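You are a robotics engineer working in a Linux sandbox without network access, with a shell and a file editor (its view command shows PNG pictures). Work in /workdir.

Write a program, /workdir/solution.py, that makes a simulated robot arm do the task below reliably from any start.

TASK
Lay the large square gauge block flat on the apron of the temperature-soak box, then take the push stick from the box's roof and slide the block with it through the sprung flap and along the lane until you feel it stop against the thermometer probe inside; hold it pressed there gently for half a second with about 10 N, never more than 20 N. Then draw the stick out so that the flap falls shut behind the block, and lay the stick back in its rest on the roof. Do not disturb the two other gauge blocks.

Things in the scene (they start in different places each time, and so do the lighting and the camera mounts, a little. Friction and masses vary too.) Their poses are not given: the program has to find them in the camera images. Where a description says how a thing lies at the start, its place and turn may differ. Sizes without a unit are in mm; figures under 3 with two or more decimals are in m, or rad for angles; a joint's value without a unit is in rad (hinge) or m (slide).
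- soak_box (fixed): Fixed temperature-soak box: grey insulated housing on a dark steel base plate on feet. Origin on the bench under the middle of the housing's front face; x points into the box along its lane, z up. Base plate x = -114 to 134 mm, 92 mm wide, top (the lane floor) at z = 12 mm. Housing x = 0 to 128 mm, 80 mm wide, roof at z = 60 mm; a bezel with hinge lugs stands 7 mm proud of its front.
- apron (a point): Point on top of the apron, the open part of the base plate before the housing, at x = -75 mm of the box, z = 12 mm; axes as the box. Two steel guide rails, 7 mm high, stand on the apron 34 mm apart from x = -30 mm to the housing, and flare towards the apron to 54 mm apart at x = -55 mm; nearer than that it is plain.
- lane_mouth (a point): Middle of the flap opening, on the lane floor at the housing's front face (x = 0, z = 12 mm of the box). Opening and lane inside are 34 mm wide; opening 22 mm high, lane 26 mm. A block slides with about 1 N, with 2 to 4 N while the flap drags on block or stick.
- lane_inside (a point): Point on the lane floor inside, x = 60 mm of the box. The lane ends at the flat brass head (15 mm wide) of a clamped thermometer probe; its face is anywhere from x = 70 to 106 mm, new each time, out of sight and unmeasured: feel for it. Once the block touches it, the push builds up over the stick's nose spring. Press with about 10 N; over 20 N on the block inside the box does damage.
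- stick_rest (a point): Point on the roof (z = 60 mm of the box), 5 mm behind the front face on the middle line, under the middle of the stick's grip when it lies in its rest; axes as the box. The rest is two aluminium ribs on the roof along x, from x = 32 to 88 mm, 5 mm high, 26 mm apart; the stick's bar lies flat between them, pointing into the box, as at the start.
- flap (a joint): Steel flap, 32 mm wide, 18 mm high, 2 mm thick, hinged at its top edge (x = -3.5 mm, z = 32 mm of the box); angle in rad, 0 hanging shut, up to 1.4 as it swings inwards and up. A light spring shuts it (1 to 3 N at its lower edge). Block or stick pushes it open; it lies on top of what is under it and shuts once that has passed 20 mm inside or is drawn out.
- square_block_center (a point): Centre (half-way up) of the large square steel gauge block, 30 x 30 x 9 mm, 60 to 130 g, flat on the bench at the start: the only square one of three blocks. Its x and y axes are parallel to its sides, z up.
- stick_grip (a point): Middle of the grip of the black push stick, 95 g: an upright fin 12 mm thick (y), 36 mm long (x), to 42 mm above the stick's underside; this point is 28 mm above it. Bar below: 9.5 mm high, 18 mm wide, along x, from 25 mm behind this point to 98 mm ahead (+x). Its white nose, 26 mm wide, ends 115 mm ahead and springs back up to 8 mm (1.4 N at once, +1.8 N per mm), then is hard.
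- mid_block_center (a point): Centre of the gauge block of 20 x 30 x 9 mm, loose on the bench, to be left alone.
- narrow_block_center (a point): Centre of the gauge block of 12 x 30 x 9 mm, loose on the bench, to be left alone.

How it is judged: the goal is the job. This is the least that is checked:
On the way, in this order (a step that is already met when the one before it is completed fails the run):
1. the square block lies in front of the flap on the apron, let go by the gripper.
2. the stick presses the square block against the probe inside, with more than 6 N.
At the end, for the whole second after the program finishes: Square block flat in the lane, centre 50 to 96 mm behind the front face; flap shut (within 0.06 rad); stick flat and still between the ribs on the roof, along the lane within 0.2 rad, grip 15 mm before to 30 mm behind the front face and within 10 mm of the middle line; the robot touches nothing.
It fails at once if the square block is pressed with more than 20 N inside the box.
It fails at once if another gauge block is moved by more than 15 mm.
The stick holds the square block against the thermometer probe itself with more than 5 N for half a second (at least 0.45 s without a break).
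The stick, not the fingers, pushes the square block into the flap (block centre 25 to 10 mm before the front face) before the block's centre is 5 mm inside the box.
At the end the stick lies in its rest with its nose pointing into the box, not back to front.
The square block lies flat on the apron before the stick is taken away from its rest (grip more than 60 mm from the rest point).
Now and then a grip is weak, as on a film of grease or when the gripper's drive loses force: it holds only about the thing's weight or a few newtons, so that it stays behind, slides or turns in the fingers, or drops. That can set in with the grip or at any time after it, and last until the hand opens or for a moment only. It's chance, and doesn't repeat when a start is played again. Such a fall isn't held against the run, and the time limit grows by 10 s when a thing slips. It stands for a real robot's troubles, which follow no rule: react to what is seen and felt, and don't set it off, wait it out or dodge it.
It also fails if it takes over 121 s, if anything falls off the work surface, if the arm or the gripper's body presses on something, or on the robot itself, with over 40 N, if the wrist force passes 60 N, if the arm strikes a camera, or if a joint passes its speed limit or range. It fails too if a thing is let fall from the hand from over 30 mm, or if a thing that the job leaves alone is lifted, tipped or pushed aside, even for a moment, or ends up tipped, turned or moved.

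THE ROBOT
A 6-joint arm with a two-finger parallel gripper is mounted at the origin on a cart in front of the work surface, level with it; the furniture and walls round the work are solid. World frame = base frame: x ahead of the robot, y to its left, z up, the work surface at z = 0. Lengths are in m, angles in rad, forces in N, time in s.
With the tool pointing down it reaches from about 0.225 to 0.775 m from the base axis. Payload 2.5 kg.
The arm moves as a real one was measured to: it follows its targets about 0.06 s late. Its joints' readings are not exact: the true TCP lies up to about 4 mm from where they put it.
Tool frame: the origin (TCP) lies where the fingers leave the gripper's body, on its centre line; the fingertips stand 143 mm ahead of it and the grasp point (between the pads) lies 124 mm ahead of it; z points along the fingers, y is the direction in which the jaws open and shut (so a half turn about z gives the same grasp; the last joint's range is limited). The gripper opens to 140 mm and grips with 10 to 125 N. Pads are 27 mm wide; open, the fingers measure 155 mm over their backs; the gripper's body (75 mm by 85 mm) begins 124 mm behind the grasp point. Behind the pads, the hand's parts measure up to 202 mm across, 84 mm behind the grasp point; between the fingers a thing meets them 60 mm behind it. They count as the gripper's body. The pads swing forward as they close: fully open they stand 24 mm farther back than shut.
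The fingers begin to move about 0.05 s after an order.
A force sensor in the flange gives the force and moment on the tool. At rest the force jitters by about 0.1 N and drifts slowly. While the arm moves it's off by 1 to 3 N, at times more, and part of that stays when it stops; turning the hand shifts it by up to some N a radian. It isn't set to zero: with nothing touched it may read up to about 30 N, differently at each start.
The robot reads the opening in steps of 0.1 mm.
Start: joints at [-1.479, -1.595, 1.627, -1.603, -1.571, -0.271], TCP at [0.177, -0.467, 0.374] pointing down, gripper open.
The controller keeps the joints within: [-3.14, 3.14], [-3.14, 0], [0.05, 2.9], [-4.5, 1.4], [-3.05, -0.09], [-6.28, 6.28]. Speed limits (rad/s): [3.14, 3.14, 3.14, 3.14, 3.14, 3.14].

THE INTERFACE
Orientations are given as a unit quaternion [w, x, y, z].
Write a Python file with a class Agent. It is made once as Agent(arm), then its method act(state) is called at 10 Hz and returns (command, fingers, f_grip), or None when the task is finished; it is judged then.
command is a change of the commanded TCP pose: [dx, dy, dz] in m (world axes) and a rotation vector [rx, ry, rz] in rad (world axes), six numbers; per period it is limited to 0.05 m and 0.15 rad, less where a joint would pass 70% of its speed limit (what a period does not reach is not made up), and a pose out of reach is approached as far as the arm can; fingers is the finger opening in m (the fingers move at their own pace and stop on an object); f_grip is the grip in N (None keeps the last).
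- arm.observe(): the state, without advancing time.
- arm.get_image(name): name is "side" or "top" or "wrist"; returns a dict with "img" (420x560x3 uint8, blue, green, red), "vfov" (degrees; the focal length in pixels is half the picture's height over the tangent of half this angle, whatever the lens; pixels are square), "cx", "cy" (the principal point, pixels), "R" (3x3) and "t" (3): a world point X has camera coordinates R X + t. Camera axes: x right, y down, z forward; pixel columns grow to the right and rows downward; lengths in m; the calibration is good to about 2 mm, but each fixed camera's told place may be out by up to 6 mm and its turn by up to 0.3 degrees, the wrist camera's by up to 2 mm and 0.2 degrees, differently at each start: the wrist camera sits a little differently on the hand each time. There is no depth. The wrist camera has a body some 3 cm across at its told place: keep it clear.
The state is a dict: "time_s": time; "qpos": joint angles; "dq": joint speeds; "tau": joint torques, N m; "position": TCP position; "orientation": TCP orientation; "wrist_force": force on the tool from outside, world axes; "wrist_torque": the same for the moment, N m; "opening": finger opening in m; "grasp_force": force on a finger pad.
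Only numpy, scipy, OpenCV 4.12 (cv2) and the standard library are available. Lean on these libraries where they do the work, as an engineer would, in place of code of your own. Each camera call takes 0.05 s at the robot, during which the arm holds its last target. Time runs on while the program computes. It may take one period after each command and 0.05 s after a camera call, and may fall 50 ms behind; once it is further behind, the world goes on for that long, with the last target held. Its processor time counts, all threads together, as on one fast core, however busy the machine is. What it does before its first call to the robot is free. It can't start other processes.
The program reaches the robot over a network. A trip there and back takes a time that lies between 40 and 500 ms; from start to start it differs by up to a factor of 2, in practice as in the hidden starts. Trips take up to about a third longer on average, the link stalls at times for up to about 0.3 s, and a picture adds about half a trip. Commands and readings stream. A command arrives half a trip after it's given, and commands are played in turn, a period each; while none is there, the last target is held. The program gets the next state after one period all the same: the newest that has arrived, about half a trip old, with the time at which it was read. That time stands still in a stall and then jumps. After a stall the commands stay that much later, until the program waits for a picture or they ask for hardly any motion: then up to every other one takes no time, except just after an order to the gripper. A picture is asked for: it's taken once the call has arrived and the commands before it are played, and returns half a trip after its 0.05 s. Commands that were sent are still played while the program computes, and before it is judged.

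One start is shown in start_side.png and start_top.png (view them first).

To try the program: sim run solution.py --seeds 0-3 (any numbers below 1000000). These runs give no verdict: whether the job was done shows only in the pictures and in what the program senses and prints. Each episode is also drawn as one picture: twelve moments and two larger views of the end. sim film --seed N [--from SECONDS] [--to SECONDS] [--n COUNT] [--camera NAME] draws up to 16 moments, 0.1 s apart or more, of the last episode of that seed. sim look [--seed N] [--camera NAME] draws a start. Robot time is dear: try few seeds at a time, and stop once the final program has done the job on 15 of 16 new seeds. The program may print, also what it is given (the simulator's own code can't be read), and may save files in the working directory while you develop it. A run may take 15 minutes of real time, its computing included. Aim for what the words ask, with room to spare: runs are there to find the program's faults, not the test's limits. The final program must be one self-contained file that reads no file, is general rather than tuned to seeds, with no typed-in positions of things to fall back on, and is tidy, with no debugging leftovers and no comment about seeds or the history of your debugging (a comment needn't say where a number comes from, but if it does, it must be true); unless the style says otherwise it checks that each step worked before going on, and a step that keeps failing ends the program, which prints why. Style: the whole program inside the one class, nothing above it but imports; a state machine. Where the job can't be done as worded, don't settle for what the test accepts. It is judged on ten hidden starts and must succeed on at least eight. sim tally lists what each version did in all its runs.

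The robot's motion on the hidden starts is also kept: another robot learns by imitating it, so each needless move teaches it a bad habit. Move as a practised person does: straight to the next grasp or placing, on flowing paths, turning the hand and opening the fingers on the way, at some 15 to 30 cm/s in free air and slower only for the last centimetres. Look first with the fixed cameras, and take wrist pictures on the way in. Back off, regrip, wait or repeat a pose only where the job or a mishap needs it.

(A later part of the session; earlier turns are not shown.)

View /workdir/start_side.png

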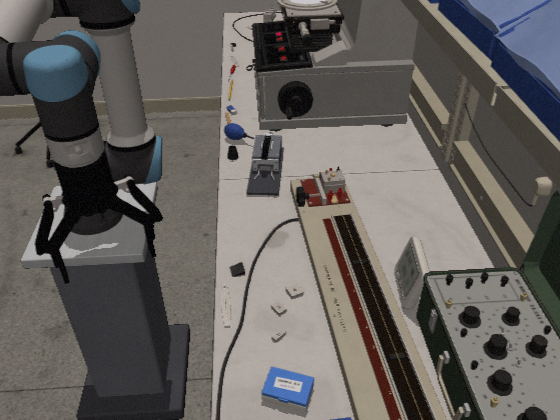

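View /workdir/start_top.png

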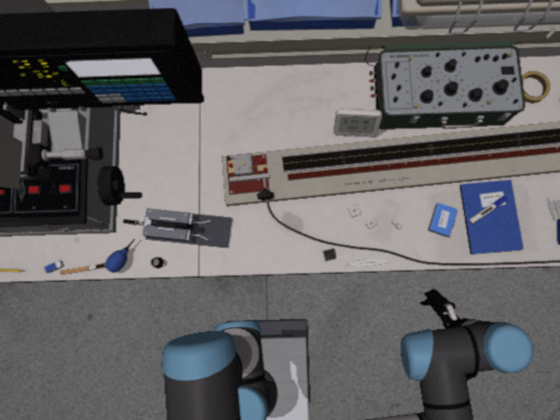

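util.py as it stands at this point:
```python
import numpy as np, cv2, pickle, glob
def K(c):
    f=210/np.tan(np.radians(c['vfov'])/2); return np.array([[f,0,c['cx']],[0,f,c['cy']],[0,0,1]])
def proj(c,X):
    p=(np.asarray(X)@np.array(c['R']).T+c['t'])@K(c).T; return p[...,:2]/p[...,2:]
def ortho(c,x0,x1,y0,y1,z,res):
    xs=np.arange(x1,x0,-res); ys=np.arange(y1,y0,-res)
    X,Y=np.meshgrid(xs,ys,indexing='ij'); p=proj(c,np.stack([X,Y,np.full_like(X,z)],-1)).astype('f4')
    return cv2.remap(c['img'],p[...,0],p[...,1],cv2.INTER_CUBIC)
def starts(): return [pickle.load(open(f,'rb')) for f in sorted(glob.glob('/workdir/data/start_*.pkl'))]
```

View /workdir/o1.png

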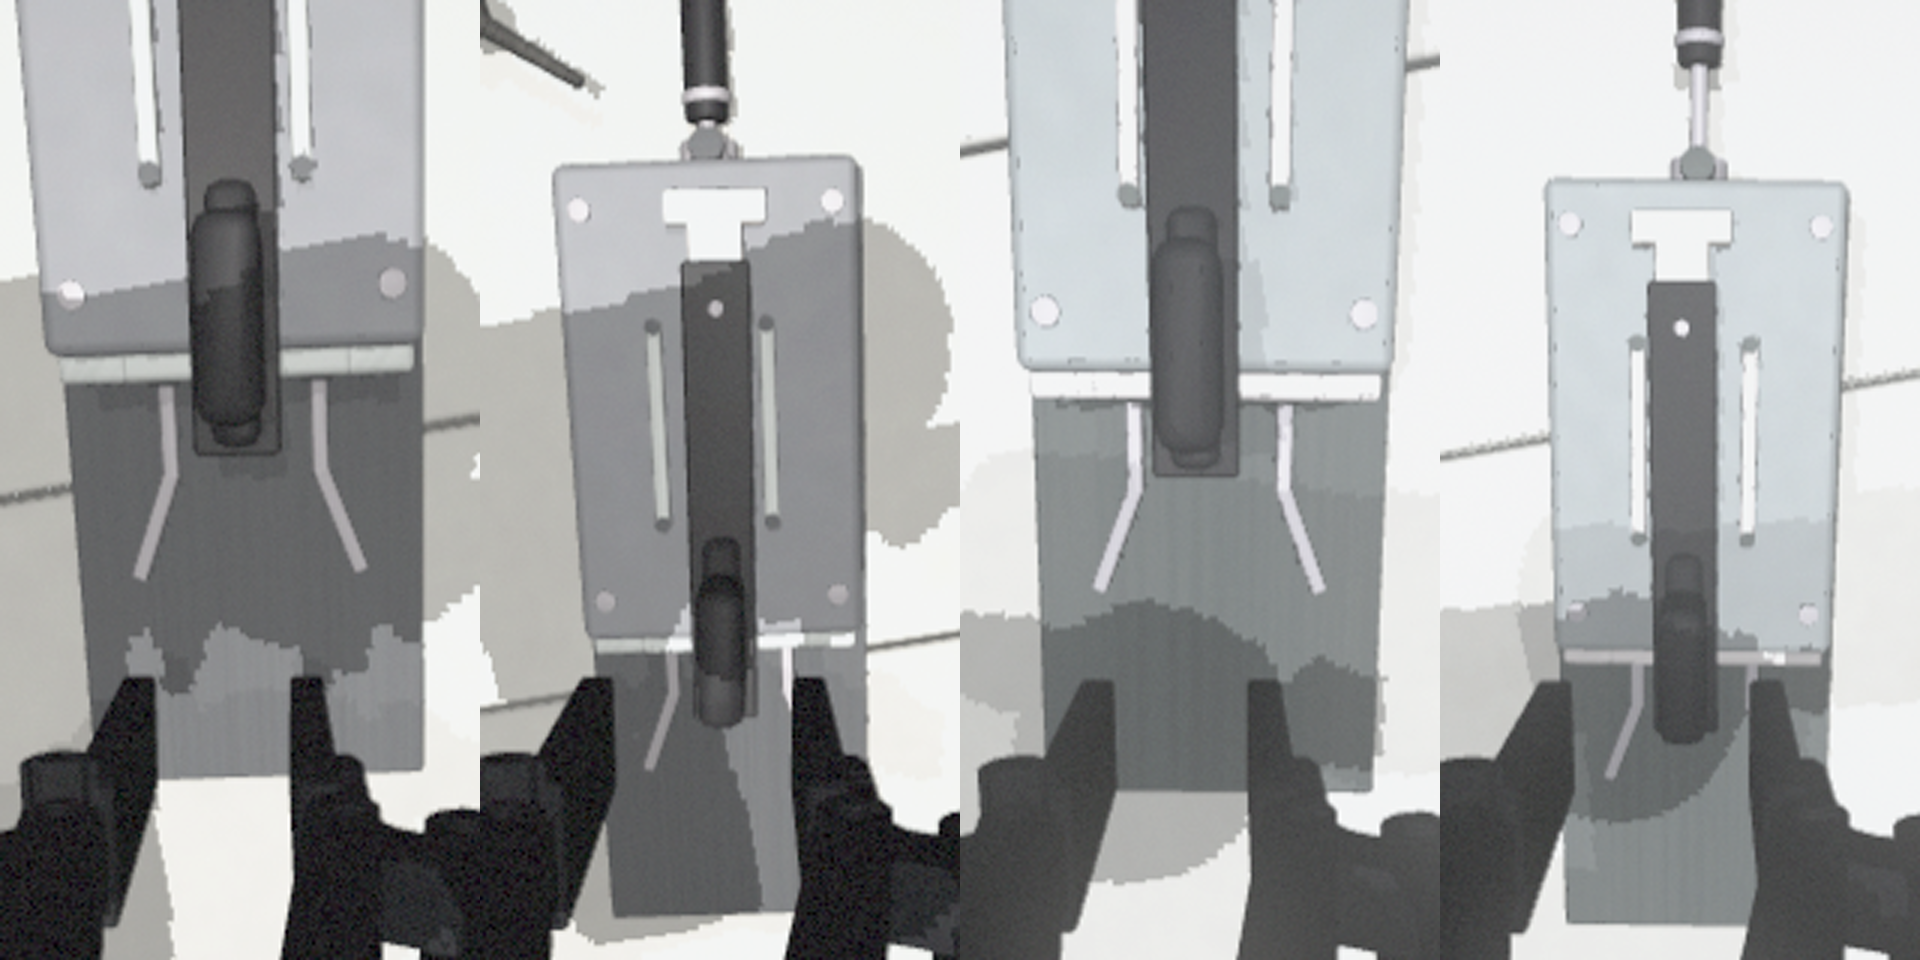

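```bash
cd /workdir; cat > t1.py <<'E'
from util import *
import time
from scipy import ndimage
def plan(c,centre,half,z,res,img):
    n=np.round(np.array(half)/res).astype(int); o=np.array(centre)-n*res
    H=K(c)@np.c_[c['R'][:,0]*res,c['R'][:,1]*res,c['R']@[o[0],o[1],z]+c['t']]
    return cv2.warpPerspective(img,H,tuple(2*n+1),flags=cv2.INTER_LINEAR|cv2.WARP_INVERSE_MAP,borderMode=cv2.BORDER_REPLICATE),o
def find(c):
    res=.0015
    im,o=plan(c,(.5,0),(.27,.7),.009,res,c['img'])
    L=np.log(im.astype('f4')+8); g=L.mean(2)
    bright=L[g>np.percentile(g,75)]; bench=np.median(bright,0)
    d=L-bench; clear=(abs(d.mean(2))<.22)&(np.ptp(d,axis=2)<.1)
    r=np.hypot(*np.mgrid[-24:25,-24:25])*res; ring=((r>.028)&(r<.035)).astype('f4')
    free=cv2.filter2D(clear.astype('f4'),-1,ring/ring.sum())
    dark=np.clip(np.minimum(cv2.morphologyEx(g,cv2.MORPH_BLACKHAT,np.ones((11,11))),bench.mean()-g),0,.6)
    e=cv2.GaussianBlur(dark,(0,0),6)
    pk=np.argwhere((e==ndimage.maximum_filter(e,25))&(e>.02)&(free>.6))
    eye=-c['R'].T@c['t']; out=[]
    u,v=np.meshgrid(*[np.arange(-19,20)*res]*2)
    for i,j in pk:
        p=o+np.array([j,i])*res; dd=(eye[:2]-p)*.009/eye[2]
        patch=cv2.getRectSubPix(dark,(59,59),(float(j),float(i)))
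        row=[]
        for w in (.03,.02,.012):
            best=(-1,)
            for a in np.radians(np.arange(0,90 if w==.03 else 180,7.5)):
                def rect(t):
                    x,y=u-t*dd[0],v-t*dd[1]
                    return np.clip(.5-np.maximum(abs(x*np.cos(a)+y*np.sin(a))-.015,abs(y*np.cos(a)-x*np.sin(a))-w/2)/.002,0,1)
                T=np.max([rect(t) for t in (0,.33,.67,1)],0)-rect(0)+.7*np.exp(-(u*u+v*v)/.0035**2)
                _,m,_,l=cv2.minMaxLoc(cv2.matchTemplate(patch,T.astype('f4'),cv2.TM_CCOEFF_NORMED))
                if m>best[0]: best=(m,*(p+(np.array(l)-10)*res),a)
            row.append(best)
        out.append(np.array(row))
    return out
if __name__=='__main__':
  np.set_printoptions(precision=3,suppress=True,linewidth=170)
  ims=[]
  for k,d in enumerate(starts()):
    t=time.process_time(); out=find(d['side']); print(k,time.process_time()-t)
    im=ortho(d['side'],.38,.6,-.55,-.15,.009,.0008)
    for r in out:
        print('  ',r[:,0],r[r[:,0].argmax(),1:])
        b=r[:,0].argmax(); _,x,y,a=r[b]; w=(.03,.02,.012)[b]
        P=np.array([[1,1],[1,-1],[-1,-1],[-1,1]])*[.015,w/2]@np.array([[np.cos(a),np.sin(a)],[-np.sin(a),np.cos(a)]])+[x,y]
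        cv2.polylines(im,[np.c_[(-.15-P[:,1])/.0008,(.6-P[:,0])/.0008].round().astype('i4')],True,[(0,0,255),(0,200,0),(255,0,0)][b])
    ims.append(im)
  cv2.imwrite('o1.png',np.vstack([np.hstack(ims[i:i+3]) for i in range(0,12,3)]))
E
python3 t1.py
```

View /workdir/o1.png

```text
0 0.6833968420000001
   [0.409 0.505 0.575] [ 0.438 -0.585  2.749]
   [0.361 0.45  0.448] [ 0.446 -0.534  1.571]
   [0.473 0.493 0.546] [ 0.492 -0.542  2.749]
   [0.256 0.342 0.467] [ 0.368 -0.465  1.178]
   [0.716 0.887 0.736] [ 0.503 -0.446  1.309]
   [0.295 0.294 0.289] [ 0.785 -0.421  0.   ]
   [0.261 0.341 0.464] [ 0.374 -0.449  1.178]
   [0.409 0.67  0.9  ] [ 0.542 -0.393  1.963]
   [0.22  0.295 0.443] [ 0.389 -0.404  1.309]
   [0.803 0.866 0.847] [ 0.485 -0.332  2.618]
   [0.206 0.3   0.439] [ 0.405 -0.303  1.44 ]
   [0.182 0.273 0.411] [ 0.411 -0.276  1.44 ]
   [0.32  0.487 0.634] [ 0.785 -0.246  0.   ]
   [0.309 0.367 0.495] [ 0.446 -0.167  1.178]
   [0.351 0.389 0.493] [ 0.457 -0.145  1.047]
   [0.398 0.609 0.62 ] [0.542 0.141 2.88 ]
   [0.337 0.536 0.563] [0.777 0.141 0.131]
   [0.541 0.607 0.579] [0.684 0.168 0.785]
   [0.274 0.478 0.584] [0.377 0.261 1.963]
   [0.434 0.573 0.643] [0.376 0.324 0.131]
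   [0.49  0.584 0.635] [0.374 0.567 2.094]
   [0.233 0.347 0.497] [0.366 0.695 1.309]
1 0.6509611019999999
   [0.786 0.947 0.847] [ 0.462 -0.463  2.356]
   [0.225 0.317 0.456] [ 0.363 -0.46   1.309]
   [0.286 0.285 0.266] [ 0.785 -0.467  0.   ]
   [0.25  0.332 0.47 ] [ 0.372 -0.436  1.178]
   [0.293 0.317 0.46 ] [ 0.379 -0.419  1.309]
   [0.204 0.295 0.43 ] [ 0.39  -0.367  1.44 ]
   [0.676 0.88  0.828] [ 0.512 -0.32   0.524]
   [0.227 0.287 0.4  ] [ 0.408 -0.258  1.44 ]
   [0.51  0.844 0.936] [ 0.521 -0.232  0.785]
   [0.325 0.55  0.657] [ 0.785 -0.232  0.   ]
   [0.316 0.381 0.513] [ 0.438 -0.166  1.047]
   [0.397 0.608 0.624] [0.725 0.147 0.   ]
   [0.347 0.519 0.544] [0.78  0.147 0.131]
   [0.378 0.631 0.627] [0.41  0.151 3.011]
   [0.429 0.599 0.612] [0.359 0.15  2.88 ]
   [0.523 0.61  0.61 ] [0.68  0.18  0.785]
   [0.307 0.453 0.462] [0.374 0.272 0.131]
   [0.234 0.382 0.512] [0.428 0.341 2.356]
   [0.44  0.533 0.639] [0.527 0.371 1.571]
   [0.525 0.632 0.74 ] [0.426 0.395 2.487]
   [0.277 0.338 0.442] [0.469 0.44  1.571]
   [0.51  0.628 0.701] [0.365 0.582 1.963]
   [0.27 0.39 0.52] [0.359 0.696 1.44 ]
2 0.6018652019999999
   [0.221 0.317 0.412] [ 0.494 -0.704  1.571]
   [0.485 0.538 0.551] [ 0.438 -0.555  1.44 ]
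   [0.464 0.553 0.598] [ 0.518 -0.468  1.309]
   [0.253 0.339 0.479] [ 0.375 -0.443  1.178]
   [0.225 0.283 0.444] [ 0.395 -0.377  1.44 ]
   [0.666 0.856 0.861] [ 0.492 -0.326  2.88 ]
   [0.211 0.307 0.463] [ 0.407 -0.289  1.44 ]
   [0.204 0.227 0.228] [ 0.777 -0.254  1.702]
   [0.644 0.91  0.828] [ 0.51  -0.243  2.356]
   [0.296 0.309 0.401] [ 0.413 -0.258  1.309]
   [0.275 0.352 0.504] [ 0.432 -0.189  1.178]
   [0.329 0.381 0.506] [ 0.458 -0.133  1.178]
   [0.405 0.588 0.601] [0.561 0.159 2.88 ]
   [0.449 0.6   0.6  ] [0.728 0.163 2.88 ]
   [0.333 0.484 0.51 ] [0.779 0.162 0.131]
   [0.488 0.574 0.572] [0.685 0.188 0.654]
   [0.347 0.404 0.453] [0.383 0.291 1.963]
   [0.481 0.558 0.626] [0.479 0.355 2.356]
   [0.541 0.677 0.752] [0.426 0.407 2.487]
   [0.217 0.326 0.457] [0.365 0.708 1.571]
3 0.660253853
   [0.381 0.39  0.51 ] [ 0.449 -0.578  2.749]
   [0.35  0.454 0.424] [ 0.449 -0.531  1.44 ]
   [0.497 0.515 0.568] [ 0.494 -0.54   2.88 ]
   [0.163 0.187 0.2  ] [ 0.776 -0.461  1.571]
   [0.257 0.336 0.477] [ 0.375 -0.45   1.178]
   [0.632 0.925 0.877] [ 0.492 -0.393  2.88 ]
   [0.282 0.299 0.447] [ 0.391 -0.404  1.309]
   [0.539 0.743 0.911] [ 0.527 -0.327  1.178]
   [0.608 0.808 0.767] [ 0.482 -0.314  1.178]
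   [0.203 0.296 0.439] [ 0.405 -0.31   1.44 ]
   [0.213 0.327 0.418] [ 0.785 -0.252  2.618]
   [0.237 0.295 0.396] [ 0.416 -0.26   1.44 ]
   [0.238 0.329 0.477] [ 0.434 -0.198  1.178]
   [0.295 0.358 0.498] [ 0.449 -0.165  1.178]
   [0.355 0.57  0.595] [0.366 0.14  0.   ]
   [0.36  0.593 0.608] [0.552 0.14  0.   ]
   [0.389 0.579 0.598] [0.744 0.138 3.011]
   [0.457 0.522 0.512] [0.686 0.168 0.654]
   [0.401 0.517 0.588] [0.383 0.252 0.785]
   [0.408 0.507 0.609] [0.383 0.315 2.225]
   [0.243 0.359 0.513] [0.371 0.663 1.571]
   [0.199 0.302 0.439] [0.372 0.716 1.571]
4 0.6315015650000002
   [0.184 0.257 0.358] [ 0.467 -0.646  1.571]
   [0.498 0.511 0.509] [ 0.491 -0.599  2.749]
   [0.169 0.189 0.204] [ 0.773 -0.495  1.571]
   [0.85  0.929 0.884] [ 0.489 -0.468  2.88 ]
   [0.242 0.329 0.47 ] [ 0.359 -0.471  1.309]
   [0.237 0.326 0.462] [ 0.381 -0.408  1.309]
   [0.628 0.842 0.787] [ 0.48  -0.33   1.178]
   [0.215 0.314 0.462] [ 0.396 -0.321  1.44 ]
   [0.332 0.315 0.39 ] [ 0.359 -0.294  1.963]
   [0.072 0.112 0.144] [ 0.763 -0.278  0.654]
   [0.192 0.294 0.414] [ 0.407 -0.263  1.309]
   [0.338 0.558 0.656] [ 0.785 -0.229  0.   ]
   [0.265 0.326 0.483] [ 0.422 -0.203  1.309]
   [0.323 0.38  0.519] [ 0.438 -0.162  1.178]
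   [0.424 0.617 0.64 ] [0.548 0.155 2.88 ]
   [0.384 0.555 0.569] [0.764 0.154 0.   ]
   [0.5   0.549 0.528] [0.677 0.185 0.654]
   [0.301 0.407 0.427] [0.371 0.279 2.749]
   [0.433 0.564 0.63 ] [0.371 0.335 2.356]
   [0.395 0.523 0.642] [0.369 0.578 2.225]
   [0.215 0.327 0.454] [0.356 0.699 1.44 ]
5 0.9135549470000006
   [0.357 0.484 0.532] [ 0.492 -0.597  2.749]
   [0.255 0.327 0.438] [ 0.588 -0.539  1.702]
   [0.424 0.514 0.517] [ 0.439 -0.543  0.262]
   [0.852 0.934 0.848] [ 0.503 -0.494  2.356]
   [0.233 0.321 0.455] [ 0.363 -0.465  1.178]
   [0.248 0.32  0.437] [ 0.584 -0.474  1.702]
   [0.175 0.202 0.222] [ 0.773 -0.45   1.571]
   [0.251 0.333 0.46 ] [ 0.368 -0.453  1.309]
   [0.205 0.282 0.431] [ 0.385 -0.401  1.309]
   [0.211 0.303 0.419] [ 0.392 -0.361  1.44 ]
   [0.556 0.69  0.892] [ 0.458 -0.323  1.702]
   [0.206 0.298 0.438] [ 0.401 -0.298  1.44 ]
   [0.597 0.927 0.91 ] [ 0.5   -0.254  0.   ]
   [0.204 0.267 0.413] [ 0.408 -0.261  1.44 ]
   [0.349 0.588 0.667] [ 0.785 -0.235  0.   ]
   [0.262 0.35  0.499] [ 0.426 -0.197  1.178]
   [0.227 0.318 0.456] [ 0.56  -0.168  1.702]
   [0.328 0.382 0.498] [ 0.443 -0.159  1.178]
   [0.237 0.32  0.448] [ 0.557 -0.129  1.571]
   [0.592 0.608 0.621] [ 0.512 -0.066  0.524]
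   [0.393 0.57  0.587] [0.725 0.147 3.011]
   [0.521 0.605 0.58 ] [0.678 0.173 0.785]
   [0.251 0.435 0.515] [0.377 0.263 0.916]
   [0.434 0.559 0.7  ] [0.488 0.318 1.44 ]
   [0.415 0.52  0.584] [0.365 0.329 0.785]
   [0.176 0.282 0.38 ] [0.422 0.345 2.487]
   [0.549 0.652 0.749] [0.428 0.389 2.487]
   [0.285 0.366 0.509] [0.467 0.437 1.571]
   [0.232 0.368 0.54 ] [0.356 0.505 1.702]
   [0.498 0.61  0.673] [0.363 0.579 2.094]
   [0.281 0.399 0.535] [0.359 0.695 1.571]
6 0.6984814269999999
   [0.341 0.534 0.576] [ 0.498 -0.588  2.749]
   [0.321 0.48  0.549] [ 0.447 -0.569  2.749]
   [0.372 0.457 0.445] [ 0.449 -0.523  1.571]
   [0.215 0.254 0.397] [ 0.356 -0.504  1.44 ]
   [0.246 0.333 0.462] [ 0.369 -0.458  1.178]
   [0.669 0.92  0.766] [ 0.528 -0.426  0.916]
   [0.243 0.334 0.459] [ 0.377 -0.438  1.178]
   [0.656 0.794 0.908] [ 0.453 -0.414  1.963]
   [0.257 0.301 0.447] [ 0.389 -0.405  1.309]
   [0.739 0.883 0.811] [ 0.503 -0.352  2.356]
   [0.208 0.302 0.438] [ 0.405 -0.307  1.44 ]
   [0.303 0.381 0.418] [ 0.785 -0.247  2.618]
   [0.273 0.318 0.39 ] [ 0.414 -0.261  1.44 ]
   [0.263 0.348 0.493] [ 0.437 -0.183  1.178]
   [0.421 0.73  0.742] [0.502 0.008 2.88 ]
   [0.357 0.548 0.575] [0.783 0.154 0.131]
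   [0.481 0.554 0.56 ] [0.689 0.182 0.   ]
   [0.393 0.561 0.563] [0.383 0.276 0.393]
   [0.411 0.535 0.607] [0.383 0.333 2.487]
   [0.438 0.573 0.733] [0.512 0.361 1.44 ]
   [0.382 0.582 0.642] [0.378 0.576 2.094]
   [0.261 0.384 0.527] [0.371 0.701 1.571]
7 0.6523655020000003
   [0.38  0.486 0.466] [ 0.442 -0.526  1.571]
   [0.231 0.286 0.441] [ 0.354 -0.486  1.309]
   [0.685 0.942 0.83 ] [ 0.488 -0.441  1.963]
   [0.261 0.348 0.487] [ 0.369 -0.443  1.178]
   [0.281 0.298 0.449] [ 0.382 -0.407  1.309]
   [0.6   0.85  0.953] [ 0.479 -0.377  0.916]
   [0.212 0.309 0.445] [ 0.395 -0.327  1.44 ]
   [0.686 0.916 0.861] [ 0.489 -0.282  2.618]
   [0.328 0.35  0.395] [ 0.407 -0.26   1.44 ]
   [0.351 0.578 0.665] [ 0.785 -0.226  0.   ]
   [0.301 0.364 0.505] [ 0.434 -0.172  1.178]
   [0.334 0.38  0.503] [ 0.441 -0.156  1.178]
   [0.565 0.597 0.617] [ 0.508 -0.063  0.524]
   [0.427 0.642 0.668] [0.752 0.147 0.131]
   [0.499 0.575 0.546] [0.68  0.186 0.785]
   [0.365 0.486 0.658] [0.368 0.263 1.833]
   [0.457 0.556 0.616] [0.363 0.333 0.654]
   [0.216 0.337 0.44 ] [0.422 0.349 2.356]
   [0.333 0.381 0.443] [0.464 0.44  0.916]
   [0.548 0.708 0.701] [0.368 0.576 2.094]
   [0.24  0.359 0.499] [0.359 0.707 1.571]
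8 1.0571168470000005
   [0.236 0.253 0.26 ] [ 0.774 -0.666  1.702]
   [0.23  0.288 0.398] [ 0.599 -0.648  1.702]
   [0.203 0.262 0.346] [ 0.455 -0.651  1.178]
   [0.248 0.314 0.423] [ 0.591 -0.547  1.702]
   [0.179 0.198 0.212] [ 0.774 -0.537  1.702]
   [0.242 0.309 0.425] [ 0.587 -0.486  1.702]
   [0.251 0.347 0.47 ] [ 0.365 -0.474  1.178]
   [0.726 0.858 0.942] [ 0.47  -0.465  2.356]
   [0.162 0.185 0.2  ] [ 0.774 -0.477  1.702]
   [0.266 0.328 0.46 ] [ 0.384 -0.42   1.309]
   [0.745 0.904 0.861] [ 0.455 -0.396  2.749]
   [0.259 0.277 0.385] [ 0.583 -0.42   1.702]
   [0.217 0.282 0.427] [ 0.39  -0.396  1.44 ]
   [0.265 0.264 0.387] [ 0.577 -0.34   1.702]
   [0.208 0.302 0.44 ] [ 0.403 -0.314  1.44 ]
   [0.27  0.26  0.381] [ 0.575 -0.327  1.702]
   [0.249 0.295 0.365] [ 0.363 -0.303  1.963]
   [0.664 0.836 0.749] [ 0.528 -0.289  1.178]
   [0.215 0.288 0.431] [ 0.411 -0.269  1.309]
   [0.346 0.54  0.651] [ 0.785 -0.246  0.   ]
   [0.263 0.273 0.391] [ 0.569 -0.246  1.702]
   [0.256 0.303 0.427] [ 0.567 -0.22   1.702]
   [0.29  0.357 0.495] [ 0.435 -0.191  1.178]
   [0.215 0.304 0.432] [ 0.565 -0.181  1.702]
   [0.22  0.306 0.436] [ 0.561 -0.139  1.702]
   [0.457 0.574 0.596] [ 0.539 -0.066  0.131]
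   [0.478 0.542 0.557] [0.694 0.002 0.   ]
   [0.425 0.649 0.668] [0.434 0.045 0.262]
   [0.435 0.693 0.695] [0.555 0.137 2.88 ]
   [0.383 0.559 0.573] [0.774 0.135 0.   ]
   [0.361 0.646 0.653] [0.389 0.138 2.88 ]
   [0.534 0.6   0.579] [0.681 0.165 0.785]
   [0.385 0.46  0.584] [0.378 0.248 1.44 ]
   [0.421 0.524 0.545] [0.374 0.32  0.   ]
   [0.534 0.639 0.7  ] [0.372 0.563 2.094]
   [0.252 0.376 0.52 ] [0.366 0.675 1.571]
   [0.235 0.355 0.493] [0.366 0.685 1.571]
9 0.6937884680000002
   [0.314 0.429 0.496] [ 0.44  -0.572  2.749]
   [0.359 0.437 0.436] [ 0.439 -0.526  1.571]
   [0.251 0.266 0.416] [ 0.345 -0.514  1.44 ]
   [0.255 0.338 0.465] [ 0.36  -0.461  1.309]
   [0.277 0.339 0.354] [ 0.766 -0.46   1.571]
   [0.582 0.688 0.772] [ 0.51  -0.417  1.571]
   [0.251 0.333 0.455] [ 0.377 -0.415  1.309]
   [0.206 0.301 0.428] [ 0.394 -0.336  1.571]
   [0.643 0.813 0.753] [ 0.497 -0.317  1.178]
   [0.229 0.299 0.42 ] [ 0.405 -0.252  1.309]
   [0.375 0.593 0.661] [ 0.785 -0.222  0.   ]
   [0.611 0.874 0.813] [ 0.51  -0.208  2.356]
   [0.247 0.352 0.493] [ 0.423 -0.191  1.178]
   [0.349 0.491 0.516] [0.755 0.153 0.   ]
   [0.405 0.582 0.599] [0.393 0.153 3.011]
   [0.379 0.525 0.556] [0.742 0.155 0.   ]
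   [0.502 0.577 0.552] [0.675 0.186 0.785]
   [0.312 0.413 0.426] [0.365 0.267 1.833]
   [0.43  0.546 0.587] [0.36  0.339 0.   ]
   [0.16  0.267 0.368] [0.413 0.353 2.356]
   [0.459 0.551 0.604] [0.476 0.375 0.   ]
   [0.543 0.661 0.748] [0.423 0.397 2.487]
   [0.532 0.669 0.666] [0.363 0.585 2.225]
   [0.238 0.37  0.526] [0.353 0.708 1.571]
10 0.6572760119999987
   [0.549 0.552 0.55 ] [ 0.492 -0.591  2.749]
   [0.418 0.516 0.593] [ 0.438 -0.575  2.749]
   [0.39  0.489 0.482] [ 0.442 -0.522  1.571]
   [0.164 0.19  0.202] [ 0.774 -0.453  1.702]
   [0.281 0.358 0.475] [ 0.366 -0.444  1.178]
   [0.857 0.861 0.854] [ 0.447 -0.429  0.   ]
   [0.226 0.3   0.432] [ 0.385 -0.39   1.309]
   [0.605 0.907 0.81 ] [ 0.495 -0.354  1.047]
   [0.253 0.303 0.384] [ 0.36  -0.327  1.963]
   [0.247 0.289 0.371] [ 0.359 -0.294  1.702]
   [0.622 0.783 0.916] [ 0.528 -0.272  0.916]
   [0.136 0.142 0.262] [ 0.785 -0.269  0.   ]
   [0.223 0.308 0.43 ] [ 0.408 -0.247  1.309]
   [0.335 0.518 0.637] [ 0.785 -0.226  0.   ]
   [0.296 0.376 0.501] [ 0.429 -0.175  1.178]
   [0.402 0.633 0.667] [0.461 0.039 2.749]
   [0.504 0.587 0.597] [0.68  0.191 0.   ]
   [0.334 0.395 0.527] [0.372 0.274 1.571]
   [0.396 0.499 0.525] [0.365 0.348 0.916]
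   [0.486 0.569 0.643] [0.491 0.382 2.356]
   [0.542 0.673 0.704] [0.366 0.593 2.094]
   [0.208 0.327 0.476] [0.36  0.716 1.571]
11 0.5197973989999998
   [0.598 0.681 0.622] [ 0.503 -0.459  1.833]
   [0.242 0.338 0.455] [ 0.368 -0.455  1.178]
   [0.224 0.33  0.447] [ 0.372 -0.443  1.178]
   [0.215 0.311 0.449] [ 0.392 -0.377  1.44 ]
   [0.665 0.703 0.673] [ 0.473 -0.33   0.131]
   [0.223 0.322 0.468] [ 0.401 -0.303  1.44 ]
   [0.529 0.701 0.753] [ 0.531 -0.243  2.618]
   [0.208 0.298 0.444] [ 0.41  -0.258  1.44 ]
   [0.286 0.437 0.638] [ 0.785 -0.235  0.   ]
   [0.284 0.356 0.485] [ 0.431 -0.184  1.178]
   [0.565 0.598 0.632] [ 0.513 -0.059  0.524]
   [0.327 0.545 0.555] [0.384 0.156 0.131]
   [0.353 0.515 0.524] [0.546 0.156 0.   ]
   [0.579 0.621 0.571] [0.683 0.188 0.654]
   [0.427 0.478 0.503] [0.376 0.273 1.309]
   [0.509 0.717 0.847] [0.411 0.336 2.225]
   [0.575 0.673 0.757] [0.431 0.398 2.356]
   [0.27  0.408 0.575] [0.357 0.713 1.571]
```

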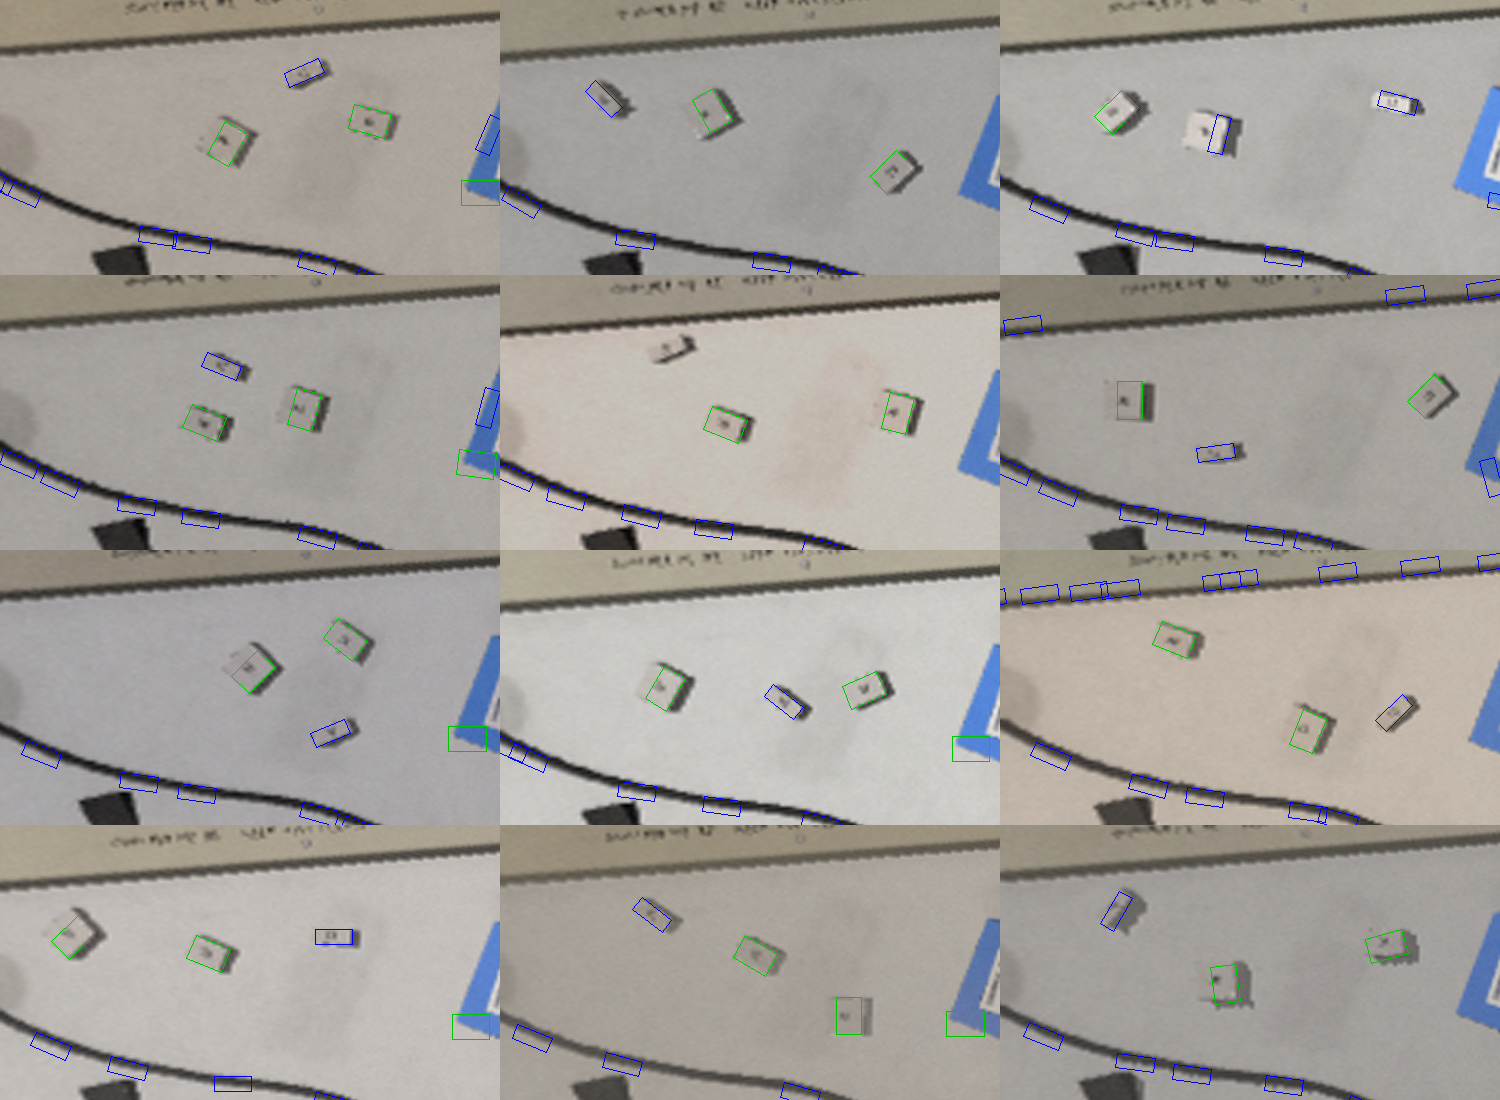

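```bash
cd /workdir; python3 - <<'E'
s=open('t1.py').read()
a=s.index('def find'); b=s.index("if __name__")
s=s[:a]+'''def find(c):
    res=.0015
    im,o=plan(c,(.5,0),(.27,.7),.009,res,c['img'])
    L=np.log(im.astype('f4')+8); g=L.mean(2)
    bench=np.median(L[g>np.percentile(g,75)],0)
    d=L-bench; clear=(abs(d.mean(2))<.22)&(np.ptp(d,axis=2)<.1)
    r=np.hypot(*np.mgrid[-24:25,-24:25])*res; ring=((r>.026)&(r<.033)).astype('f4')
    free=cv2.filter2D(clear.astype('f4'),-1,ring/ring.sum())
    dark=np.clip(np.minimum(cv2.morphologyEx(g,cv2.MORPH_BLACKHAT,np.ones((15,15))),bench.mean()-g),0,.8)
    n,lab,st,cen=cv2.connectedComponentsWithStats((dark>.2).astype('u1'))
    big=st[:,2:4].max(1)*res>.065; big[0]=False
    dark[cv2.dilate(big[lab].astype('u1'),np.ones((3,3)))>0]=0
    eye=-c['R'].T@c['t']; out=[]
    u,v=np.meshgrid(*[np.arange(-22,23)*res]*2)
    for k in np.flatnonzero(~big&(st[:,4]>20))[1:]:
        p=o+cen[k]*res; dd=(eye[:2]-p)*.009/eye[2]; p=p-1.5*dd
        j,i=(p-o)/res
        if cv2.getRectSubPix(free,(1,1),(j,i))<.55: continue
        patch=cv2.getRectSubPix(dark,(65,65),(j,i))
        row=[]
        for w in (.03,.02,.012):
            best=(-1,)
            for a in np.radians(np.arange(0,90 if w==.03 else 180,7.5)):
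                def rect(t):
                    x,y=u-t*dd[0],v-t*dd[1]
                    return np.clip(.5-np.maximum(abs(x*np.cos(a)+y*np.sin(a))-.015,abs(y*np.cos(a)-x*np.sin(a))-w/2)/.002,0,1)
                T=np.max([rect(t) for t in (0,.33,.67,1)],0)-rect(0)+.7*np.exp(-(u*u+v*v)/.0035**2)
                _,m,_,l=cv2.minMaxLoc(cv2.matchTemplate(patch,T.astype('f4'),cv2.TM_CCOEFF_NORMED))
                if m>best[0]: best=(m,*(p+(np.array(l)-10)*res),a)
            row.append(best)
        if np.max(row,0)[0]>.7: out.append(np.array(row))
    return out
'''+s[b:]
open('t1.py','w').write(s)
E
python3 t1.py
```

View /workdir/o1.png

```text
0 0.7273081270000001
   [0.73  0.91  0.751] [ 0.503 -0.445  1.309]
   [0.694 0.808 0.894] [ 0.542 -0.393  1.963]
   [0.919 0.883 0.853] [ 0.489 -0.329  1.047]
   [0.639 0.763 0.781] [ 0.392 -0.21   1.571]
   [0.689 0.828 0.727] [0.378 0.331 1.571]
   [0.601 0.634 0.736] [0.46  0.337 1.571]
1 0.6593993819999999
   [0.855 0.949 0.857] [ 0.463 -0.463  2.356]
   [0.957 0.888 0.826] [ 0.509 -0.314  0.524]
   [0.736 0.852 0.934] [ 0.521 -0.233  0.785]
   [0.658 0.796 0.794] [ 0.384 -0.204  1.571]
2 0.7350920359999997
   [0.563 0.69  0.804] [ 0.517 -0.464  1.44 ]
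   [0.579 0.62  0.705] [ 0.365 -0.39   1.571]
   [0.89  0.874 0.884] [ 0.494 -0.316  1.309]
   [0.857 0.926 0.861] [ 0.51  -0.242  2.225]
   [0.655 0.781 0.774] [ 0.389 -0.199  1.702]
   [0.632 0.792 0.773] [0.375 0.273 1.702]
3 0.537557268
   [0.943 0.926 0.892] [ 0.494 -0.388  1.309]
   [0.57  0.709 0.896] [ 0.527 -0.326  1.178]
   [0.761 0.913 0.751] [ 0.481 -0.312  1.309]
   [0.762 0.918 0.755] [ 0.481 -0.312  1.309]
   [0.646 0.782 0.769] [ 0.391 -0.211  1.571]
   [0.623 0.78  0.832] [0.384 0.252 1.047]
4 0.7264609179999999
   [0.938 0.927 0.901] [ 0.491 -0.464  1.309]
   [0.774 0.927 0.786] [ 0.481 -0.328  1.309]
   [0.777 0.92  0.789] [ 0.481 -0.329  1.178]
   [0.705 0.848 0.948] [ 0.542 -0.282  1.963]
   [0.644 0.778 0.771] [ 0.382 -0.202  1.702]
   [0.686 0.841 0.735] [0.369 0.347 1.571]
   [0.549 0.7   0.762] [0.396 0.466 1.702]
5 0.5768274609999997
   [0.847 0.938 0.864] [ 0.504 -0.494  2.225]
   [0.855 0.942 0.878] [ 0.504 -0.493  2.225]
   [0.603 0.749 0.903] [ 0.459 -0.322  1.702]
   [0.964 0.937 0.927] [ 0.5   -0.248  0.   ]
   [0.631 0.759 0.801] [ 0.387 -0.207  1.571]
6 0.5498230910000004
   [0.821 0.918 0.766] [ 0.528 -0.425  0.916]
   [0.672 0.809 0.907] [ 0.455 -0.415  1.963]
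   [0.956 0.881 0.826] [ 0.506 -0.348  0.785]
   [0.641 0.773 0.755] [ 0.393 -0.201  1.571]
   [0.693 0.86  0.741] [0.38  0.344 1.571]
   [0.57  0.721 0.792] [0.512 0.376 1.571]
7 0.6101289940000001
   [0.829 0.952 0.833] [ 0.488 -0.441  1.963]
   [0.716 0.839 0.949] [ 0.479 -0.376  0.916]
   [0.955 0.923 0.884] [ 0.491 -0.277  1.047]
   [0.667 0.802 0.774] [ 0.384 -0.202  1.571]
   [0.714 0.712 0.715] [0.408 0.151 0.   ]
   [0.563 0.727 0.756] [0.369 0.267 1.702]
8 0.7907663790000008
   [0.753 0.856 0.933] [ 0.47  -0.464  2.225]
   [0.924 0.898 0.867] [ 0.458 -0.391  1.178]
   [0.761 0.914 0.749] [ 0.528 -0.287  1.309]
   [0.764 0.912 0.75 ] [ 0.528 -0.288  1.309]
   [0.645 0.763 0.775] [ 0.39  -0.212  1.571]
   [0.714 0.716 0.715] [0.392 0.141 0.   ]
   [0.701 0.7   0.687] [0.557 0.145 1.44 ]
   [0.609 0.745 0.765] [0.378 0.254 1.571]
   [0.566 0.715 0.837] [0.467 0.409 1.571]
9 0.6302578130000001
   [0.68  0.831 0.917] [ 0.51  -0.415  1.571]
   [0.788 0.925 0.767] [ 0.498 -0.315  1.178]
   [0.941 0.877 0.827] [ 0.514 -0.204  0.785]
   [0.637 0.759 0.784] [ 0.384 -0.2    1.571]
   [0.616 0.753 0.865] [0.477 0.383 1.571]
10 0.5943589109999996
   [0.923 0.884 0.857] [ 0.447 -0.425  0.   ]
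   [0.717 0.87  0.805] [ 0.495 -0.353  1.178]
   [0.653 0.781 0.914] [ 0.528 -0.271  0.916]
   [0.656 0.779 0.807] [ 0.388 -0.194  1.571]
   [0.639 0.737 0.676] [0.47  0.042 1.571]
   [0.623 0.79  0.77 ] [0.371 0.28  1.571]
   [0.606 0.744 0.832] [0.487 0.393 1.571]
11 0.5899082370000013
   [0.764 0.733 0.715] [ 0.474 -0.325  0.131]
   [0.722 0.782 0.795] [ 0.532 -0.243  2.618]
   [0.674 0.813 0.822] [ 0.39  -0.2    1.571]
```

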